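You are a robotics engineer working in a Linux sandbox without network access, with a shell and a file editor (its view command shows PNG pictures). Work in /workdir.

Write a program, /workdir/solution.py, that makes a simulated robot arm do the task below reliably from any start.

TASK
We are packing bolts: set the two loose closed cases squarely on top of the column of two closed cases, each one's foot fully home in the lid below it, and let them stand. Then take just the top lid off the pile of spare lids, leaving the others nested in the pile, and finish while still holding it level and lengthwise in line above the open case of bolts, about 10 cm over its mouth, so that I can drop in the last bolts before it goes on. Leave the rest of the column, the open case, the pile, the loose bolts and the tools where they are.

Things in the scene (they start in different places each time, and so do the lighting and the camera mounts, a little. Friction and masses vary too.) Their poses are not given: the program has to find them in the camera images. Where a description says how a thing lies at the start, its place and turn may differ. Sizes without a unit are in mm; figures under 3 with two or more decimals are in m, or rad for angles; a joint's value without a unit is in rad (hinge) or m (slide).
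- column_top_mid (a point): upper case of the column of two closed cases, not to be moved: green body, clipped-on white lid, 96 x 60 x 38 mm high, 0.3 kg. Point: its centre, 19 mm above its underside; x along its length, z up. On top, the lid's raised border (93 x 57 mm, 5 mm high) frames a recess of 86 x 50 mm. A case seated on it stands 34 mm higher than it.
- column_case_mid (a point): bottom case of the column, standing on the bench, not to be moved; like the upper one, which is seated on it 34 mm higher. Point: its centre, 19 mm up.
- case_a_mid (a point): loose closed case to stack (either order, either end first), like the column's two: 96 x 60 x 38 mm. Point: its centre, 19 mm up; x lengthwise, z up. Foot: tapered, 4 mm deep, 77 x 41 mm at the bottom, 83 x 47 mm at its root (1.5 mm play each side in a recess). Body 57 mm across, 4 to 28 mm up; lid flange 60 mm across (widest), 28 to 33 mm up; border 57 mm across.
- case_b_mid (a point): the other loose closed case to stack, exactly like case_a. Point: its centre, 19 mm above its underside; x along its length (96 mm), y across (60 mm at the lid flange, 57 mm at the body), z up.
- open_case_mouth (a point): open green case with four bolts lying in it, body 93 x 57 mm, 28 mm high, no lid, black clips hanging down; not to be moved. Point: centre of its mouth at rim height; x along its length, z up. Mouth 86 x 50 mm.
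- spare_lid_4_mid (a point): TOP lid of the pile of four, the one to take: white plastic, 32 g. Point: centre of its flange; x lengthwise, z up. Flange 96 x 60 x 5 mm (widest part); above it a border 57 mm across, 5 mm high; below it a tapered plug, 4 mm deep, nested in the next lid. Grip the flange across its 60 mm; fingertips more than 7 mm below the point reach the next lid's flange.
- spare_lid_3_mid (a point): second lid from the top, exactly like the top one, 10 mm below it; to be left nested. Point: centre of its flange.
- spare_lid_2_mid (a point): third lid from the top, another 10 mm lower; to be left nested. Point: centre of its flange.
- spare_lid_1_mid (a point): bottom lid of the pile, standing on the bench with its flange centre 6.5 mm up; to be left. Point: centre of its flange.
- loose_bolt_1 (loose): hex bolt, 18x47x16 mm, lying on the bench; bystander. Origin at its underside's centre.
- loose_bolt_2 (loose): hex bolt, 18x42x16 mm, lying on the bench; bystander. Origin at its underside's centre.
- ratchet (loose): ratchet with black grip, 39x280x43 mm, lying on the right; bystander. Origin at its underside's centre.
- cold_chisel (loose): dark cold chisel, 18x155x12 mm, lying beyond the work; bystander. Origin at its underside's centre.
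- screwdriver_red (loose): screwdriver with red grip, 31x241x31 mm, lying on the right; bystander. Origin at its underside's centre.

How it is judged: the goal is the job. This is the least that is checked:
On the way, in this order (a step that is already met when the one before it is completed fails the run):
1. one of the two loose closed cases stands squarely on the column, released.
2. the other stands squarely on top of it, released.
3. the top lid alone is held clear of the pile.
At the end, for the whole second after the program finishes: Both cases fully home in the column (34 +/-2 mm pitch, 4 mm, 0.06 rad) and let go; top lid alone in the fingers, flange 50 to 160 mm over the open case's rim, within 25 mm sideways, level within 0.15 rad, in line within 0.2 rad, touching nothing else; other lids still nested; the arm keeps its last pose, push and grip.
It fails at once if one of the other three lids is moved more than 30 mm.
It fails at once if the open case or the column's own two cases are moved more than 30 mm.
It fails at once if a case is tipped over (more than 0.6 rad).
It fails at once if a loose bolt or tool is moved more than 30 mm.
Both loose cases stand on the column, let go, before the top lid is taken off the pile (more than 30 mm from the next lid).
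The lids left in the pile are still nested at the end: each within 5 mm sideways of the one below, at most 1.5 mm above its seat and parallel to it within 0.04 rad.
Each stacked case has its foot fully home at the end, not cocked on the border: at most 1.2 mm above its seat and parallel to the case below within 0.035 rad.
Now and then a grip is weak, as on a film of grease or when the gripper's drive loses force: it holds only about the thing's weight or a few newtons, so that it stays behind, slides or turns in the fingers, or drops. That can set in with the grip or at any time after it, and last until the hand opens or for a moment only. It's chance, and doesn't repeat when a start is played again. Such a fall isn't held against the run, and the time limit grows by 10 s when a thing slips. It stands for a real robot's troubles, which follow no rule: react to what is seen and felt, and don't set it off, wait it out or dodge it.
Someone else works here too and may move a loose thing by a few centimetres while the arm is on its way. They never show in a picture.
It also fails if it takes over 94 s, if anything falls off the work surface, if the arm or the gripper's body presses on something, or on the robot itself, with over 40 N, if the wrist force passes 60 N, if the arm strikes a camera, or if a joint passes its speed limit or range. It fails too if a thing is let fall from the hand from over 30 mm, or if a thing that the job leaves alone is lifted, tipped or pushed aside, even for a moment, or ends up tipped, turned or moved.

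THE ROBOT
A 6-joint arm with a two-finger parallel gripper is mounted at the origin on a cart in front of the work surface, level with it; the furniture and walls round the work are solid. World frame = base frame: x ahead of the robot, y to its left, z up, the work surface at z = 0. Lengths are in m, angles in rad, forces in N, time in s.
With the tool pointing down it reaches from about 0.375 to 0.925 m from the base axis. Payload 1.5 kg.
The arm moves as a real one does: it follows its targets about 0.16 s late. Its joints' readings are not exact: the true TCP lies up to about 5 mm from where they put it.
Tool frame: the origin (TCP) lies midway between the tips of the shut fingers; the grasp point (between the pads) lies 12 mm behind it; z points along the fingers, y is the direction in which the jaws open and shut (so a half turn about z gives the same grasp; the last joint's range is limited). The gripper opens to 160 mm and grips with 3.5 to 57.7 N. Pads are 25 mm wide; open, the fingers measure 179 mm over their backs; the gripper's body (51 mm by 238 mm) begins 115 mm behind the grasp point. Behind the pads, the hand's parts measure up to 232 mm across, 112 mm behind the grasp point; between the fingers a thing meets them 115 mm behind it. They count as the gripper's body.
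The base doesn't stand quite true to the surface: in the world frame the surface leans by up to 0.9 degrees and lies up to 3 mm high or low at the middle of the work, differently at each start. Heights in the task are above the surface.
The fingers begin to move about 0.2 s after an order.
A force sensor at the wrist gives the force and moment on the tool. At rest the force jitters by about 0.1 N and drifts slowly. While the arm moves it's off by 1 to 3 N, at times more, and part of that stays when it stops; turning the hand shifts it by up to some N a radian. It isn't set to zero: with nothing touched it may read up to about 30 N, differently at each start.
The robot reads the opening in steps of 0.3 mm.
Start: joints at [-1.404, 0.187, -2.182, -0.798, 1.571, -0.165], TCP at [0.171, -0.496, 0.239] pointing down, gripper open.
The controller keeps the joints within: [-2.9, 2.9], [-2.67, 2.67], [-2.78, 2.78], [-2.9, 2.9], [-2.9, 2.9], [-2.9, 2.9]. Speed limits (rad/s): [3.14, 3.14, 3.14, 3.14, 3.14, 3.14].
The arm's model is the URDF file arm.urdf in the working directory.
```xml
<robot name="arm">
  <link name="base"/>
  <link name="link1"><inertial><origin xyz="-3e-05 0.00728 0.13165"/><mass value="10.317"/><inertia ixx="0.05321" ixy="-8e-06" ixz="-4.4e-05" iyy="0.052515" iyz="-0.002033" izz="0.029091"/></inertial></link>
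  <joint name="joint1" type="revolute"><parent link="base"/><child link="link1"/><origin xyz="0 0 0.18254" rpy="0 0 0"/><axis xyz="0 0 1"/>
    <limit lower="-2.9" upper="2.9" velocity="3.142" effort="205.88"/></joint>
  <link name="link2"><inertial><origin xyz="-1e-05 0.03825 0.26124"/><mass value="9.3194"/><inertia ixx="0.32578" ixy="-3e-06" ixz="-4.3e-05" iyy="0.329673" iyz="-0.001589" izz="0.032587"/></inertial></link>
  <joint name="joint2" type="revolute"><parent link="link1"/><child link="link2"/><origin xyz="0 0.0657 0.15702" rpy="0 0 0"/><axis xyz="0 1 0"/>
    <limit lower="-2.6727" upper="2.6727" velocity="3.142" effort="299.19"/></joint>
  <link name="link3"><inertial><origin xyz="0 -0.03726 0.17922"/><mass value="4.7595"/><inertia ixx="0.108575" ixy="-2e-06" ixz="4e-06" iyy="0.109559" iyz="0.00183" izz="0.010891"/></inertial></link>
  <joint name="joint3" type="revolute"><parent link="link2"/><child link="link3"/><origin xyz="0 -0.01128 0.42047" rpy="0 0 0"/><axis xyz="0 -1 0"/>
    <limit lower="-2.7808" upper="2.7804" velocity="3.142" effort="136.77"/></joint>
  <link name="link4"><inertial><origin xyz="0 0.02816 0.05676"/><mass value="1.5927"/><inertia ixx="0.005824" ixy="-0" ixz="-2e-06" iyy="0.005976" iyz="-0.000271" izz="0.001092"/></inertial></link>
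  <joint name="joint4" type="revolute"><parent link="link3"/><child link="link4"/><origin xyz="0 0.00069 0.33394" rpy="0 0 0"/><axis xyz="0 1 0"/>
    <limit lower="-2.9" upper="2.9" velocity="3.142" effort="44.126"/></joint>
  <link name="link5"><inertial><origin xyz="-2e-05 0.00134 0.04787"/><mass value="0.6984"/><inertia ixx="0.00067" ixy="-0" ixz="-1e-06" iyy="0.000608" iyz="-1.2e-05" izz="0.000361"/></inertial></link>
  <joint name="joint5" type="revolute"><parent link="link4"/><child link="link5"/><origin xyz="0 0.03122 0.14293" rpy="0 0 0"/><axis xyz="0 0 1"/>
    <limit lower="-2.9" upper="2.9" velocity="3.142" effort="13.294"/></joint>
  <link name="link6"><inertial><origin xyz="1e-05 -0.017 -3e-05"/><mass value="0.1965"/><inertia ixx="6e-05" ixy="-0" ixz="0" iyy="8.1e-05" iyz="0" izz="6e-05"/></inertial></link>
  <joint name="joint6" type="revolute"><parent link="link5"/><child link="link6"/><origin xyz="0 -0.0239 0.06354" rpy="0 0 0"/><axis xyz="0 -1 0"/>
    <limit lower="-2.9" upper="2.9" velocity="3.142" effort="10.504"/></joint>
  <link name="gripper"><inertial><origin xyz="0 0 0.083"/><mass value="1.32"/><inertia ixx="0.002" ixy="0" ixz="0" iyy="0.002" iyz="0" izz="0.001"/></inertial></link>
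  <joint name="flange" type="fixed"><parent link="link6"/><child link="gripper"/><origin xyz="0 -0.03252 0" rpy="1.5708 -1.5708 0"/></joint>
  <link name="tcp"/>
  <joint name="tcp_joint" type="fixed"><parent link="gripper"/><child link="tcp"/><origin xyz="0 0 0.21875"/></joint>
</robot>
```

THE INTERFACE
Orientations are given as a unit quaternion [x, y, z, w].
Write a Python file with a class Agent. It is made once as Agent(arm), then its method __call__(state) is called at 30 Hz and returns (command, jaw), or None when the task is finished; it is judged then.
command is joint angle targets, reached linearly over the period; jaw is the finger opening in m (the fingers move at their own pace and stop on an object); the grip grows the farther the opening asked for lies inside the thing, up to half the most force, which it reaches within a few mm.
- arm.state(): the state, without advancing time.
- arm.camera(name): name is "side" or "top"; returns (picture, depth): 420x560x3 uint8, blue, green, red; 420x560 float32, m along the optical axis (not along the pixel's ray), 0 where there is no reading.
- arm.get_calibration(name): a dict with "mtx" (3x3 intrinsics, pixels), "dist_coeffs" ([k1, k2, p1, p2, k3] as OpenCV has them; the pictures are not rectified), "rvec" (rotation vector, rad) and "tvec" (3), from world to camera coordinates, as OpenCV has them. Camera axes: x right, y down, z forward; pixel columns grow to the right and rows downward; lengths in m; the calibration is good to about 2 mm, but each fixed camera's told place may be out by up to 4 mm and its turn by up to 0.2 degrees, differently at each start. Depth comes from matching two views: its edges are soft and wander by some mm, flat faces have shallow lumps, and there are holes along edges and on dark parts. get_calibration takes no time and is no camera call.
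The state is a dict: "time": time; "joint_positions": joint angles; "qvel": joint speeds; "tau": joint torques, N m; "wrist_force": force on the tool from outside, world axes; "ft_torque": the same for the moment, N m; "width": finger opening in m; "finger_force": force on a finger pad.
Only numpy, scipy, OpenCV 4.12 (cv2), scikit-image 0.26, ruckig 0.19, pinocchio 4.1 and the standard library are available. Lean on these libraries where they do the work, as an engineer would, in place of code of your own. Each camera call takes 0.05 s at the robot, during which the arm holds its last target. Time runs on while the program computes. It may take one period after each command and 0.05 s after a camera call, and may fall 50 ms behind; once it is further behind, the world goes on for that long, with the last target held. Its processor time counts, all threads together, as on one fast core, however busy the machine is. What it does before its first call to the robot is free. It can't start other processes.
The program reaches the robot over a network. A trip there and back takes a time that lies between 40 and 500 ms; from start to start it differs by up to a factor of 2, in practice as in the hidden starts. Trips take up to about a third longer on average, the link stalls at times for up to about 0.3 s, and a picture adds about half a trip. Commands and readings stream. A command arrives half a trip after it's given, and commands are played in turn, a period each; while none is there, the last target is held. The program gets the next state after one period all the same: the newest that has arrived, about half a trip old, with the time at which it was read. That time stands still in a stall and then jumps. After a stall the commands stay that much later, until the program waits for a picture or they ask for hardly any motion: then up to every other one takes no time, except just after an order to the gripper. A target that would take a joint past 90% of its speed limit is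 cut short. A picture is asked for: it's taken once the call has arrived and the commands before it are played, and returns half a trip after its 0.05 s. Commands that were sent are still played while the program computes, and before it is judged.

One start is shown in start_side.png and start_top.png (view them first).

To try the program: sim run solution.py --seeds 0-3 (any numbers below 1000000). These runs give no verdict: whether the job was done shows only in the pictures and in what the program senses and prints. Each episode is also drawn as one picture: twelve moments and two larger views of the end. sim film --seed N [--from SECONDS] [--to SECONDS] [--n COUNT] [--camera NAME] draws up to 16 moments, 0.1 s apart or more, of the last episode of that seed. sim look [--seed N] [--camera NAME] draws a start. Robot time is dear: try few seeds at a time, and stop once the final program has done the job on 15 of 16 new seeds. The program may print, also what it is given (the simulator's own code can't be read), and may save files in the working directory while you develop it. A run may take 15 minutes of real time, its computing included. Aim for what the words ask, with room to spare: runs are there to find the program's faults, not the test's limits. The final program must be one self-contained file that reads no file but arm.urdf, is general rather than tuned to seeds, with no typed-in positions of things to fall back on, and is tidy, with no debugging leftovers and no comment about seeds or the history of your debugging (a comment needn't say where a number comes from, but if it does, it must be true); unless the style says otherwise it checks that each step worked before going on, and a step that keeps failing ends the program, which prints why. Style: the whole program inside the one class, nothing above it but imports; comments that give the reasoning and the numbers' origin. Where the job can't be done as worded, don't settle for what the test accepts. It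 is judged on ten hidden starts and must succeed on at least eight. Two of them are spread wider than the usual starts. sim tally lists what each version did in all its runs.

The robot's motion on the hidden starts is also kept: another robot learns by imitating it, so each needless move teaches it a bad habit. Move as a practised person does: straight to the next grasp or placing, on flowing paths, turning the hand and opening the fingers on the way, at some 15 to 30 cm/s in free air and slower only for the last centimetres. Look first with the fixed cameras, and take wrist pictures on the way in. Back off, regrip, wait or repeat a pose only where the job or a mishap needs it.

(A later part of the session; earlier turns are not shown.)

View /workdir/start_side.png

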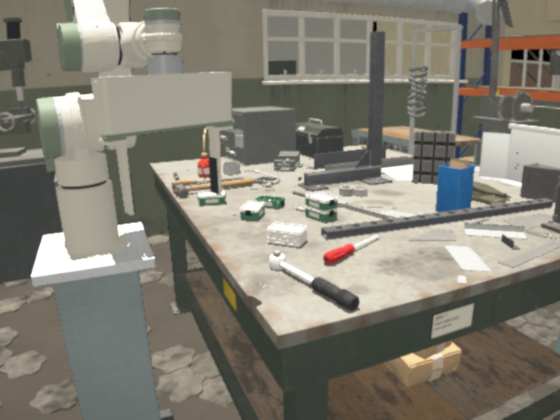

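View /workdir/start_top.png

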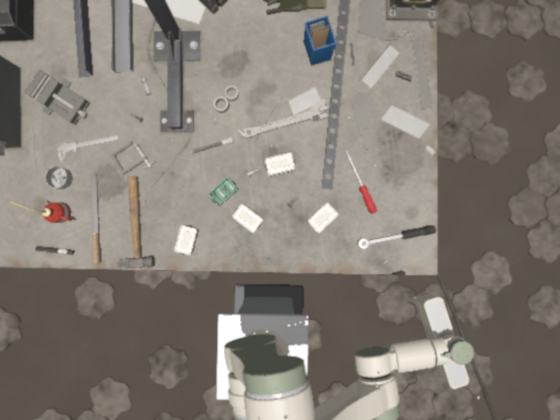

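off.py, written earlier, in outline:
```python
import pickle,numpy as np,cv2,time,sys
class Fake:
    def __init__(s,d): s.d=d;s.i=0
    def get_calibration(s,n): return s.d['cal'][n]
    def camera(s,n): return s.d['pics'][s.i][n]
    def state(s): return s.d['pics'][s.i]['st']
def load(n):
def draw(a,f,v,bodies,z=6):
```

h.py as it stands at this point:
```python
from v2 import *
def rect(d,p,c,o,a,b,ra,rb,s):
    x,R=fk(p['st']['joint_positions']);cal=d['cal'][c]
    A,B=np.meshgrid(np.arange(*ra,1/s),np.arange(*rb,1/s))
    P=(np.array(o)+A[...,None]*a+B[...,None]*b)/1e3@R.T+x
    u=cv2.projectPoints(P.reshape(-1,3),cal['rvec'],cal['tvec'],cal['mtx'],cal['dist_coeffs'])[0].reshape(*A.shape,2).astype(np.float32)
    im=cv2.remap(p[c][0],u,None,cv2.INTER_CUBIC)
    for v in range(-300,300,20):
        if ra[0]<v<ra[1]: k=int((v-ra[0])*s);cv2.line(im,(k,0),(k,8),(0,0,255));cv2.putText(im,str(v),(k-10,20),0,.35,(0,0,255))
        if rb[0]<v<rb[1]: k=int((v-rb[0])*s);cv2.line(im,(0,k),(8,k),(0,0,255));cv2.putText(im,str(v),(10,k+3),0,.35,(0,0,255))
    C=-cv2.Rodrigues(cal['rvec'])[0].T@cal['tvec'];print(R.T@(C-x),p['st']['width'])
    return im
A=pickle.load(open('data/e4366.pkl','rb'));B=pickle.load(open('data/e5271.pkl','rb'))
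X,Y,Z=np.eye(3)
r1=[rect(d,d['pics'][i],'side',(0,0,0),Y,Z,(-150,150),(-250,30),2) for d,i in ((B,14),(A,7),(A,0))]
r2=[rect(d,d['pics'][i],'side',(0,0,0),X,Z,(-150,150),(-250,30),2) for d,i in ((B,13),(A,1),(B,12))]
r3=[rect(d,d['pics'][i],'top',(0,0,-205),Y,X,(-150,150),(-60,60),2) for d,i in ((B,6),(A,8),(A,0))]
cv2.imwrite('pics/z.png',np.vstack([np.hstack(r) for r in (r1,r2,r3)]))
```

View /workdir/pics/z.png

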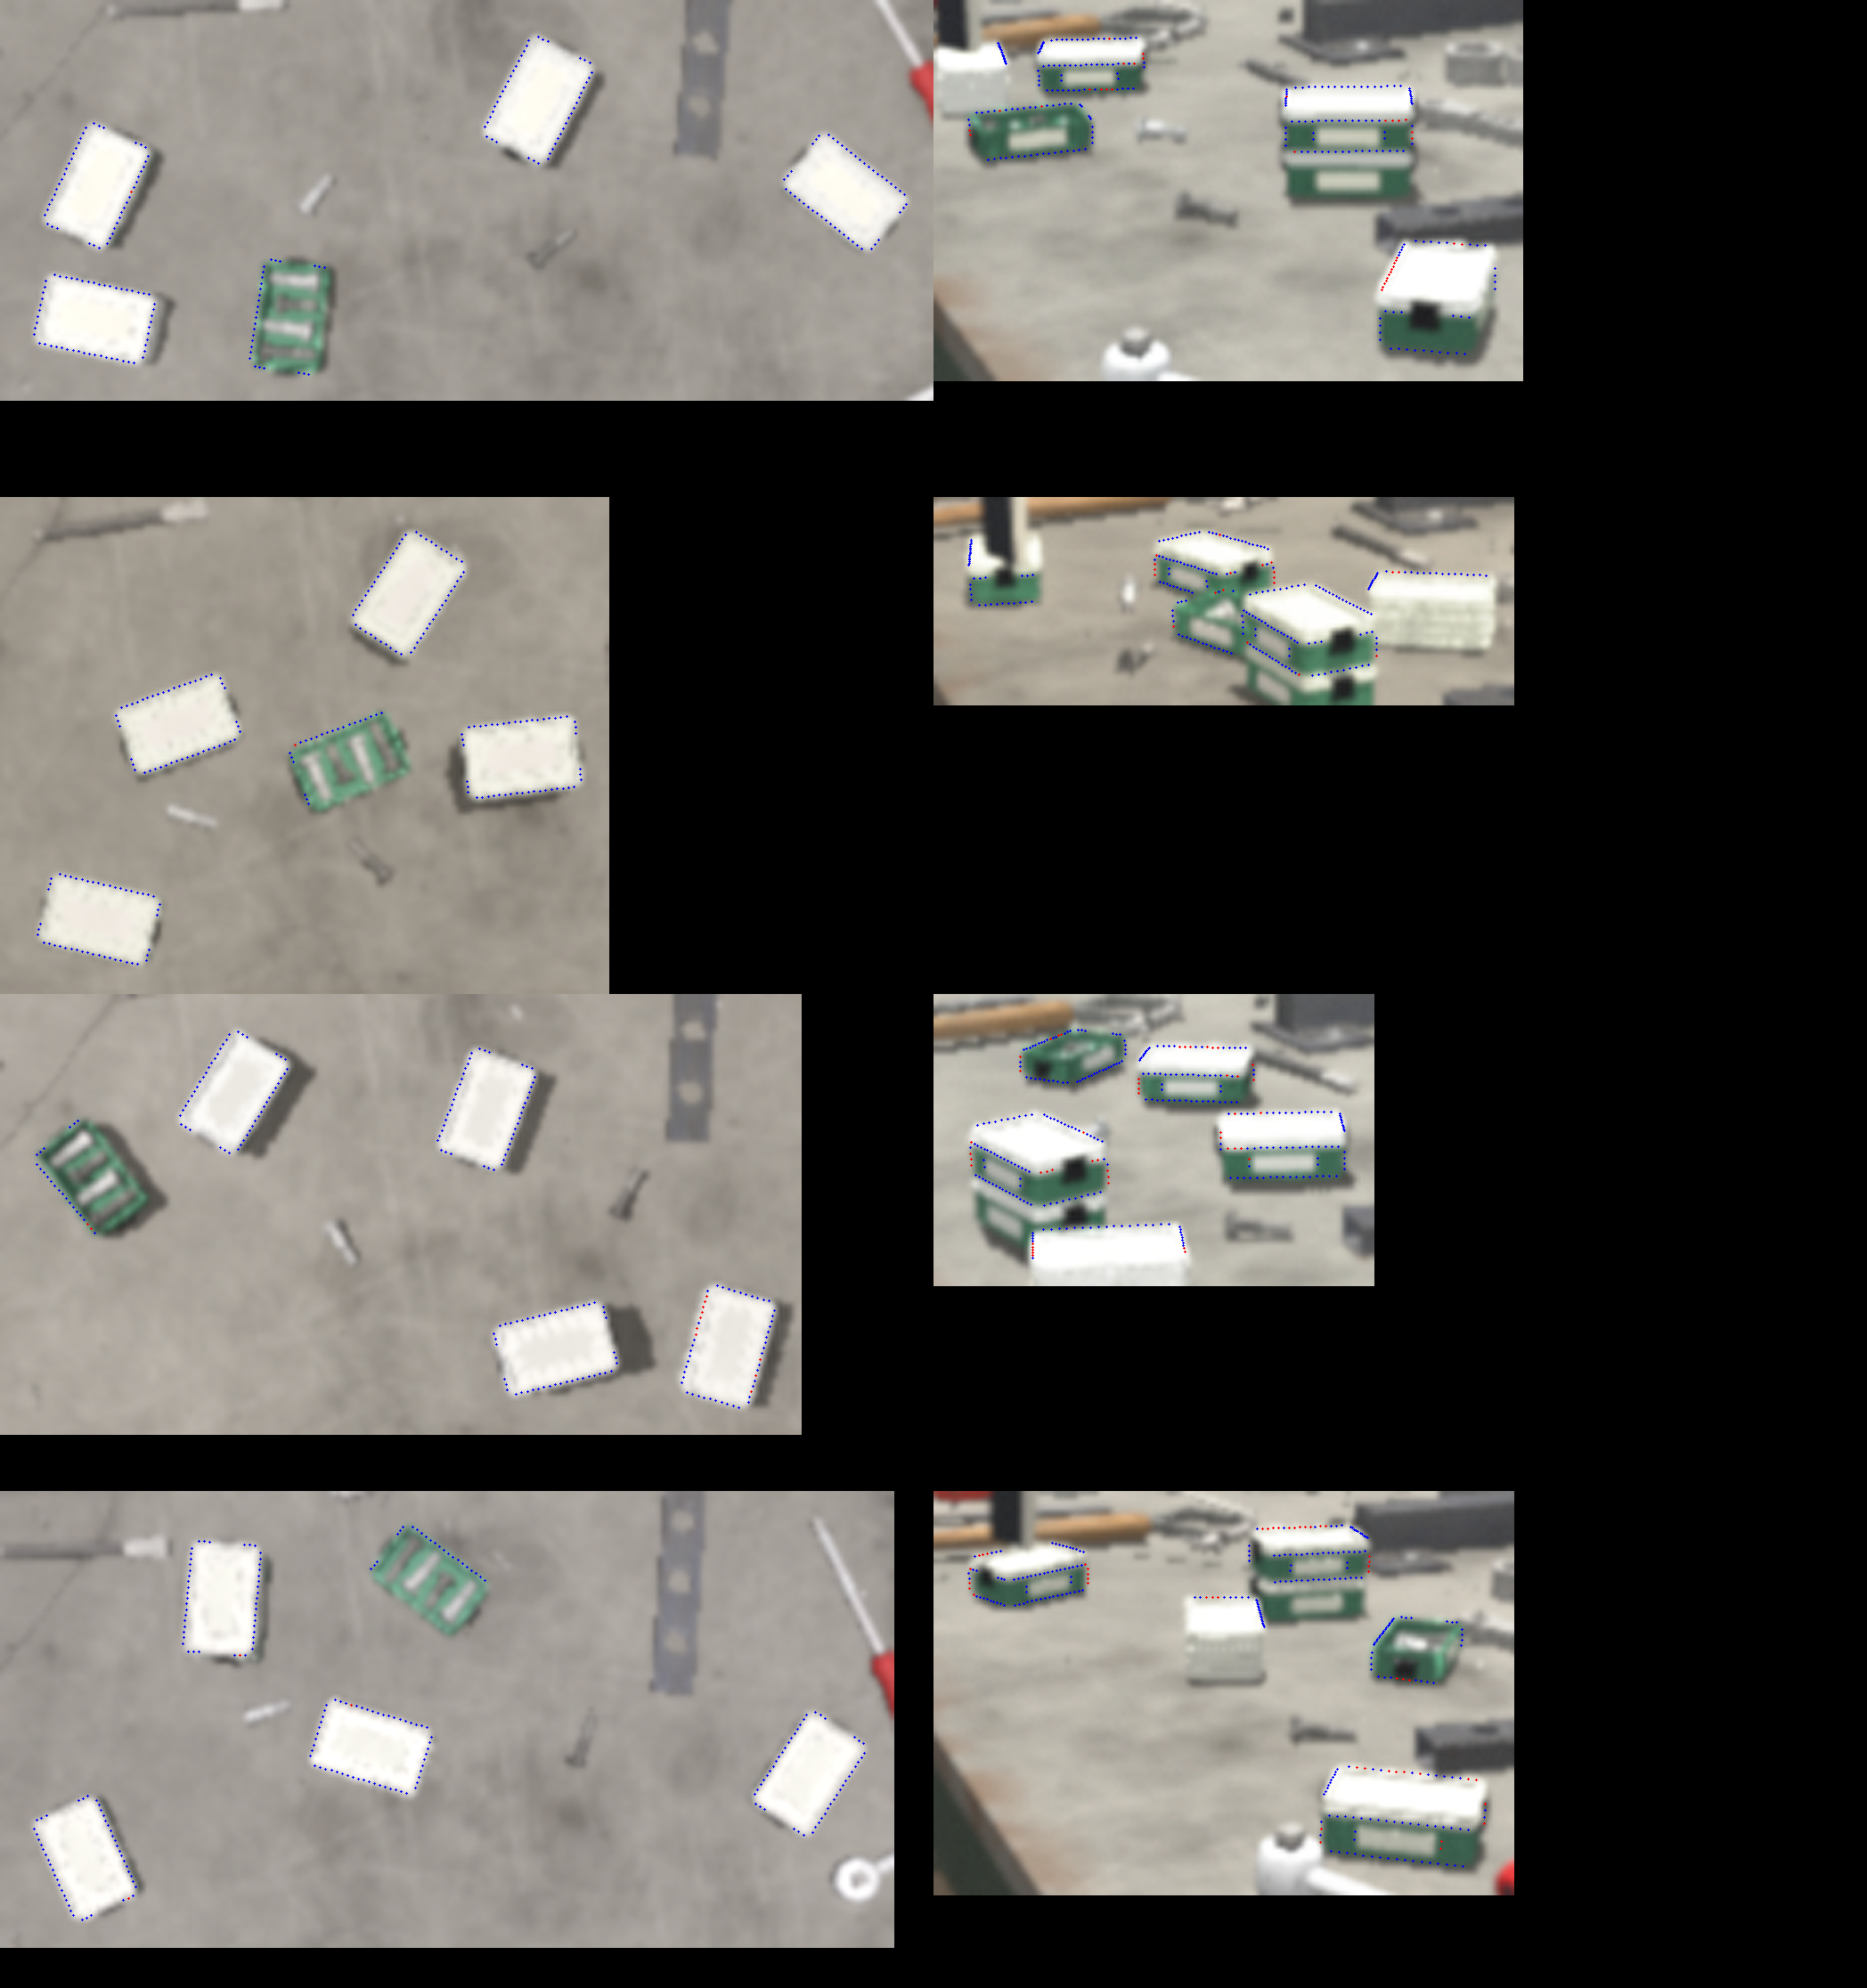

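```bash
cd /workdir; cat > cal.py <<'E'
from off import *
import collections,pinocchio as pin
res=collections.defaultdict(list)
def acc(a,v,b):
    ch=a.visible(v,b)
    if not sum(map(len,ch)): return
    s=a.samples(v,b,ch);o=a.match(v,b,ch,2)[0];k=0
    for (sh,pl),keep in zip(a.parts(b,a.locate(b,v.q)[0],v.width),ch):
        nm=[n for n,x in a.shapes.items() if x is sh][0]
        for e in np.unique(sh.edge[keep]):
            m=np.flatnonzero(sh.edge[keep]==e);i=keep[m];oo=o[k+m];ok=abs(oo)<2.2
            if ok.mean()<.5: key=None
            P=sh.point[sh.edge==e].mean(0)*1e3
            if nm!='finger' and nm!='body': P=abs(P)
            elif nm=='finger': P[0]=abs(P[0])
            else: P[1]=abs(P[1])
            key=(nm,v.name,tuple(P.round().astype(int).tolist()),tuple(abs(sh.out[i[0]]).round(1).tolist()),int(sh.sign[i[0]]),bool(sh.beyond[i[0]].any()))
            if nm=='body' and abs(sh.along[i[0],2])>.5: key=(nm,v.name,tuple(abs(P).round().astype(int).tolist()),'vert')
            sc=np.linalg.norm(np.einsum('i,ij->j',s.normal[k+m[0]],s.jac[k+m[0]]))
            res[key].append(np.median(oo[ok])*sh.sign[i[0]]/sc*1e3 if ok.mean()>=.5 else np.nan)
        k+=len(keep)
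def report():
    for k in sorted(res):
        r=np.array(res[k]);g=r[~np.isnan(r)]
        if len(g)>2: print(k,len(g),len(r),'%.2f +- %.2f'%(np.median(g),1.48*np.median(abs(g-np.median(g)))))
if __name__=='__main__':
    ims=[]
    for n in ('s0','s1','e4366','e5271'):
        a,f=load(n);V=[a.snap('top'),a.snap('side')];a.survey(*V)
        for v in V:
            for b in [a.hand,*a.things.values()]: acc(a,v,b)
        for f.i in range(1,len(f.d['pics'])):
            V=[a.snap('top'),a.snap('side')];t=time.process_time();r=a.fit(V,[a.hand]);t=time.process_time()-t
            q=V[0].q;F=a.locate(a.hand,q);e=F[0].translation-a.forward(q).translation
            print(n,f.d['pics'][f.i]['tag'],list(r.values()),'%.3f'%t,a.x[:21]*1e3,(a.bench().actInv(F[0]).translation-a.forward(q).translation)*1e3)
            for v in V: acc(a,v,a.hand)
            if f.i in (1,6,7,13): ims+=[draw(a,f,v,[a.hand],4) for v in V]
    cv2.imwrite('pics/z.png',tile(ims,4));report()
E
python cal.py | sed 's/  */ /g'
```

View /workdir/pics/z.png

```text
e4366 h150 [(54, 45), (87, 63)] 0.018 [-1.5 -0.3 -2. 0.2 0.9 1.4 1. 4.3 -0.3 -1.4 1.5 -2.2 0. -1.1 -0.8 -0.8 1. 3.3 2.2 8. -1.4] [ 0.3 1.5 -1.5]
e4366 h65 [(54, 54), (84, 71)] 0.030 [-1.6 -0.1 -2.9 0.1 1. 1.4 0.8 4.4 -0.2 -2.1 1.6 -2.2 -0. -1.2 -1.7 -0.7 0.8 4. 1.5 7.4 -1.4] [-0.3 0.8 -0.9]
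e4366 down [(54, 54), (79, 60)] 0.030 [-1.6 0. -3.7 0. 1. 1.4 0.7 4.6 -0.3 -2.4 1.4 -2.1 -0. -1.2 -2.4 -0.7 0.5 4.2 1. 7.1 -1.6] [-0.8 0.4 -0.7]
e4366 grip [(54, 54), (70, 50)] 0.018 [-1.6 0.1 -4.2 0. 1.1 1.4 0.7 4.9 -0.5 -2.3 1.4 -2.1 -0. -1.4 -2.9 -0.7 0.3 4.3 1. 7.3 -1.6] [-1. 0.4 -0.8]
e4366 lift [(54, 51), (76, 55)] 0.018 [-1.6 0.3 -4.8 -0. 1.2 1.4 0.6 5. -0.7 -2.2 1.5 -2.1 -0.1 -1.7 -3.5 -0.4 0. 4.8 0.9 7.4 -1.6] [-1.2 1.1 -1. ]
e4366 over [(54, 41), (158, 102)] 0.018 [-1.6 0.3 -4.3 -0.1 1.2 1.4 0.5 4.3 -0.8 -2.1 1.5 -2.1 0.1 -1.1 -2.5 0. -0.6 4.7 0.8 7.5 -1.6] [-1.1 1.3 -0.1]
e4366 turn [(44, 40), (131, 72)] 0.006 [-2. 0.1 -4.8 -0. 1.1 1.4 0.5 4.1 -1. -2.3 1.4 -1.9 -0.1 -0.6 -2.8 0.1 -0.8 4.8 0.3 7.3 -1.7] [-1.3 1.3 0.1]
e4366 turn [(54, 41), (97, 59)] 0.006 [-2.2 0.2 -5.1 -0. 1. 1.6 0.3 4.4 -1.4 -2.1 1.5 -2.1 0.1 -0.4 -2.9 0.4 -1.4 4.4 0.3 7.5 -1.7] [-1.6 1.3 -0. ]
e4366 low [(54, 42), (158, 92)] 0.006 [-2.2 0.2 -5.2 -0. 1. 1.6 0.2 4.1 -1.6 -2. 1.5 -2. 0.2 -0.1 -2.9 0.4 -1.9 4.3 0.1 7.6 -1.7] [-1.7 1.1 0.1]
e4366 touch [(54, 42), (158, 89)] 0.006 [-2.2 0.2 -5.2 -0. 1. 1.5 0.2 3.8 -1.6 -2. 1.5 -2. 0.2 0. -3. 0.4 -2.3 4.1 -0.1 7.6 -1.7] [-1.8 0.9 0.3]
e4366 open [(54, 43), (158, 85)] 0.006 [-2.3 0.2 -5.3 0. 1.1 1.5 0.1 3.5 -1.7 -2. 1.6 -1.9 0.2 0.2 -3. 0.3 -2.6 4. -0.2 7.6 -1.7] [-1.9 0.8 0.4]
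e4366 up [(54, 42), (158, 107)] 0.006 [-2.4 0.3 -5.3 -0.1 1. 1.6 0.1 3.5 -1.9 -1.9 1.7 -2. 0.3 0.5 -2.9 0. -3. 3.9 -0.3 7.7 -1.6] [-1.7 1.3 0. ]
e4366 h [(54, 39), (97, 75)] 0.006 [-2.3 0.7 -5.5 -0.3 1.1 1.9 -0.2 3.9 -2.7 -1.3 2. -2.4 0.4 1.3 -2.7 -0.2 -3. 3.4 -0.3 8.3 -1.3] [-1.4 0.4 -3.3]
e4366 h [(54, 44), (87, 60)] 0.006 [-2.4 0.6 -5.8 -0.2 1. 1.8 -0.1 3.7 -2.6 -1.3 2. -2.3 0.4 1. -3. -0.3 -3. 4. -0.3 8.4 -1.4] [-1.7 1.9 1.1]
e5271 h150 [(54, 53), (158, 124)] 0.030 [ -0.7 1.4 -1.1 1.6 -0.7 -1.1 0.6 3. 0.2 3.5 0.7 0.7 -1.4 -1.7 0.5 -1.2 0.2 0.9 0. 2.8 -10.3] [2.8 0.2 1.4]
e5271 h65 [(54, 54), (153, 121)] 0.030 [ -0.9 1.8 -1.8 1.5 -0.7 -1. 0.4 3.3 -0.2 3.5 0.6 0.6 -1.5 -1.6 -0.3 -1. 0.2 1. -0.3 2.7 -10.4] [ 1.6 -0.3 1.5]
e5271 down [(54, 52), (137, 102)] 0.030 [ -1.1 1.9 -2.5 1.4 -0.8 -0.9 0.3 3.5 -0.7 3.4 0.4 0.6 -1.6 -1.2 -0.8 -0.8 0. 1.1 -0.7 2.7 -10.6] [ 0.7 -0.6 1.5]
e5271 grip [(54, 53), (137, 94)] 0.017 [ -1.2 2.1 -3.1 1.3 -0.7 -0.8 0.2 3.6 -1. 3.5 0.4 0.7 -1.6 -1.1 -1.3 -0.7 -0.2 1.4 -1. 2.8 -10.6] [ 0.4 -0.8 1.5]
e5271 lift [(53, 53), (156, 110)] 0.029 [ -1.2 2.4 -3.6 1.1 -0.7 -0.8 0.1 3.7 -1.3 3.5 0.5 0.6 -1.6 -1.2 -1.7 -0.2 -0.4 1.8 -1.2 2.9 -10.4] [ 1.2 -0.8 1.4]
e5271 over [(54, 54), (111, 73)] 0.029 [ -1.2 2.5 -3.8 1.1 -0.6 -0.8 0.1 3.7 -1.3 3.5 0.5 0.6 -1.7 -1.3 -1.9 -0.1 -0.4 2.2 -1.2 2.9 -10.5] [ 0.9 -1. -0.5]
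e5271 turn [(51, 41), (147, 105)] 0.021 [ -1.2 3. -4.3 0.8 -0.7 -0.7 -0.2 3.3 -1.5 3.5 0.5 0.6 -1.7 -1.3 -2. 0.7 -0.7 1.9 -1.5 3.1 -10.5] [ 0.6 -1.1 -0.5]
e5271 turn [(53, 47), (158, 126)] 0.006 [ -1.2 3. -4.4 0.8 -0.6 -0.7 -0.2 3.2 -1.5 3.5 0.5 0.7 -1.7 -1.4 -2. 1.2 -0.6 2.1 -1.6 3.1 -10.6] [ 0.5 -1.1 -0.5]
e5271 low [(54, 54), (113, 75)] 0.005 [ -1.1 3.1 -4.6 0.7 -0.5 -0.7 -0.2 3.2 -1.6 3.5 0.4 0.7 -1.7 -1.4 -2.2 1.1 -0.8 2.4 -1.6 3.1 -10.6] [ 0.2 -1.2 -0.5]
e5271 touch [(54, 51), (113, 75)] 0.005 [ -1. 3.2 -4.7 0.7 -0.5 -0.7 -0.3 3.2 -1.7 3.5 0.4 0.6 -1.7 -1.4 -2.3 1.1 -1. 2.6 -1.6 3.2 -10.6] [ 0.1 -1.3 -0.5]
e5271 open [(54, 52), (134, 84)] 0.005 [ -1. 3.3 -4.9 0.6 -0.4 -0.7 -0.3 3.1 -1.8 3.6 0.5 0.6 -1.7 -1.4 -2.4 1.4 -1.2 2.8 -1.7 3.2 -10.6] [-0.1 -1.3 -0.4]
e5271 up [(54, 53), (135, 106)] 0.005 [ -0.9 3.4 -5.1 0.6 -0.3 -0.7 -0.4 3.1 -1.9 3.6 0.4 0.7 -1.6 -1.5 -2.6 1.5 -1.4 3. -1.8 3.3 -10.6] [ 0.6 -1.1 -0.6]
e5271 h [(54, 54), (92, 55)] 0.005 [ -1.4 3.2 -5.7 0.6 -0.5 -0.8 -0.4 2.5 -1.9 3.4 0.3 0.9 -1.8 -1.7 -3.4 1.8 -1.7 2.7 -2.1 3.3 -10.9] [-0.9 0.5 2.8]
e5271 h [(51, 38), (122, 82)] 0.005 [ -1.4 3.1 -5.9 0.7 -0.5 -0.8 -0.5 2.4 -2. 3.4 0.3 1. -1.7 -1.6 -3.4 2.2 -1.8 2.8 -2.2 3.3 -11. ] [-0.6 -0.8 1.2]
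('body', 'side', (-26, 78, 130), (0.0, 0.0, 1.0), 1, False) 19 19 -1.56 +- 0.69
('body', 'side', (-26, 78, 216), (1.0, 0.0, 0.0), 1, True) 18 18 -0.21 +- 0.71
('body', 'side', (0, 119, 130), (0.0, 0.0, 1.0), 1, False) 27 29 -1.62 +- 1.09
('body', 'side', (0, 119, 216), (0.0, 1.0, 0.0), 1, True) 20 20 -0.06 +- 0.65
('body', 'side', (13, 119, 173), 'vert') 3 3 -2.86 +- 0.16
('body', 'side', (17, 118, 173), 'vert') 8 12 -2.07 +- 0.46
('body', 'side', (20, 116, 173), 'vert') 9 9 -1.13 +- 0.54
('body', 'side', (23, 114, 173), 'vert') 10 10 -1.50 +- 1.00
('body', 'side', (24, 110, 173), 'vert') 13 13 -1.39 +- 0.69
('body', 'side', (25, 107, 173), 'vert') 17 17 -1.00 +- 0.91
('body', 'side', (26, 78, 130), (0.0, 0.0, 1.0), 1, False) 22 22 -1.02 +- 0.59
('body', 'side', (26, 78, 216), (1.0, 0.0, 0.0), 1, True) 25 30 -0.16 +- 0.55
('body', 'top', (-26, 78, 216), (1.0, 0.0, 0.0), 1, False) 56 64 1.31 +- 0.56
('body', 'top', (0, 119, 216), (0.0, 1.0, 0.0), 1, False) 61 64 0.69 +- 0.63
('body', 'top', (26, 78, 216), (1.0, 0.0, 0.0), 1, False) 64 64 1.21 +- 0.54
('case', 'side', (0, 29, 4), (0.0, 0.0, 1.0), 1, False) 10 10 1.05 +- 0.74
('case', 'side', (0, 29, 38), (0.0, 1.0, 0.0), 1, True) 12 12 1.56 +- 0.73
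('case', 'side', (0, 30, 28), (0.0, 0.0, 1.0), 1, False) 10 10 -0.08 +- 0.81
('case', 'side', (26, 28, 16), (1.0, 0.0, 0.0), -1, False) 20 20 -0.81 +- 1.12
('case', 'side', (46, 0, 4), (0.0, 0.0, 1.0), 1, False) 5 5 -0.49 +- 0.74
('case', 'side', (46, 0, 38), (1.0, 0.0, 0.0), 1, True) 12 12 1.27 +- 0.55
('case', 'side', (46, 28, 16), (0.0, 1.0, 0.0), 1, True) 11 11 -1.67 +- 1.82
('case', 'side', (46, 28, 16), (1.0, 0.0, 0.0), 1, True) 12 12 -2.01 +- 1.20
('case', 'side', (48, 20, 28), (0.0, 0.0, 1.0), 1, False) 12 12 -1.57 +- 1.56
('case', 'top', (0, 30, 33), (0.0, 1.0, 0.0), 1, False) 24 24 0.51 +- 0.51
('case', 'top', (48, 20, 33), (1.0, 0.0, 0.0), 1, False) 48 48 -0.03 +- 0.72
('finger', 'side', (0, 0, 0), (0.0, 0.0, 1.0), -1, False) 13 22 1.55 +- 0.70
('finger', 'side', (0, 0, 67), (0.0, 0.0, 1.0), -1, False) 25 25 -2.25 +- 1.32
('finger', 'side', (0, 10, 0), (0.0, 0.0, 1.0), 1, False) 25 30 2.87 +- 1.92
('finger', 'side', (12, 0, 33), (1.0, 0.0, 0.0), -1, False) 47 47 -0.29 +- 1.28
('finger', 'side', (12, 0, 88), (0.0, 1.0, 0.0), 1, True) 25 32 -2.40 +- 1.09
('finger', 'side', (12, 0, 88), (1.0, 0.0, 0.0), 1, True) 15 20 -1.97 +- 1.60
('finger', 'side', (12, 9, 33), (1.0, 0.0, 0.0), 1, True) 24 32 -0.26 +- 1.36
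('finger', 'side', (12, 10, 88), (0.0, 1.0, 0.0), 1, True) 26 29 0.20 +- 0.47
('finger', 'side', (12, 10, 88), (1.0, 0.0, 0.0), 1, True) 29 32 0.33 +- 0.91
('lid', 'side', (0, 29, 14), (0.0, 1.0, 0.0), 1, True) 4 4 0.77 +- 1.26
('lid', 'side', (46, 0, 14), (1.0, 0.0, 0.0), 1, True) 4 4 1.12 +- 1.11
('lid', 'top', (0, 30, 9), (0.0, 1.0, 0.0), 1, False) 8 8 0.49 +- 0.87
('lid', 'top', (48, 0, 9), (1.0, 0.0, 0.0), 1, False) 8 8 0.03 +- 0.31
('tub', 'side', (0, 29, 4), (0.0, 0.0, 1.0), 1, False) 3 3 1.13 +- 0.68
('tub', 'side', (0, 29, 28), (0.0, 1.0, 0.0), 1, True) 4 4 1.08 +- 0.90
('tub', 'side', (46, 28, 16), (0.0, 1.0, 0.0), 1, True) 3 3 -2.83 +- 0.06
('tub', 'side', (46, 28, 16), (1.0, 0.0, 0.0), 1, True) 4 4 -1.70 +- 0.37
('tub', 'side', (47, 19, 28), (1.0, 0.0, 0.0), 1, True) 8 8 -0.33 +- 0.63
('tub', 'top', (0, 29, 28), (0.0, 1.0, 0.0), 1, True) 4 4 0.24 +- 0.83
('tub', 'top', (47, 19, 28), (1.0, 0.0, 0.0), 1, True) 10 10 0.22 +- 0.84
```

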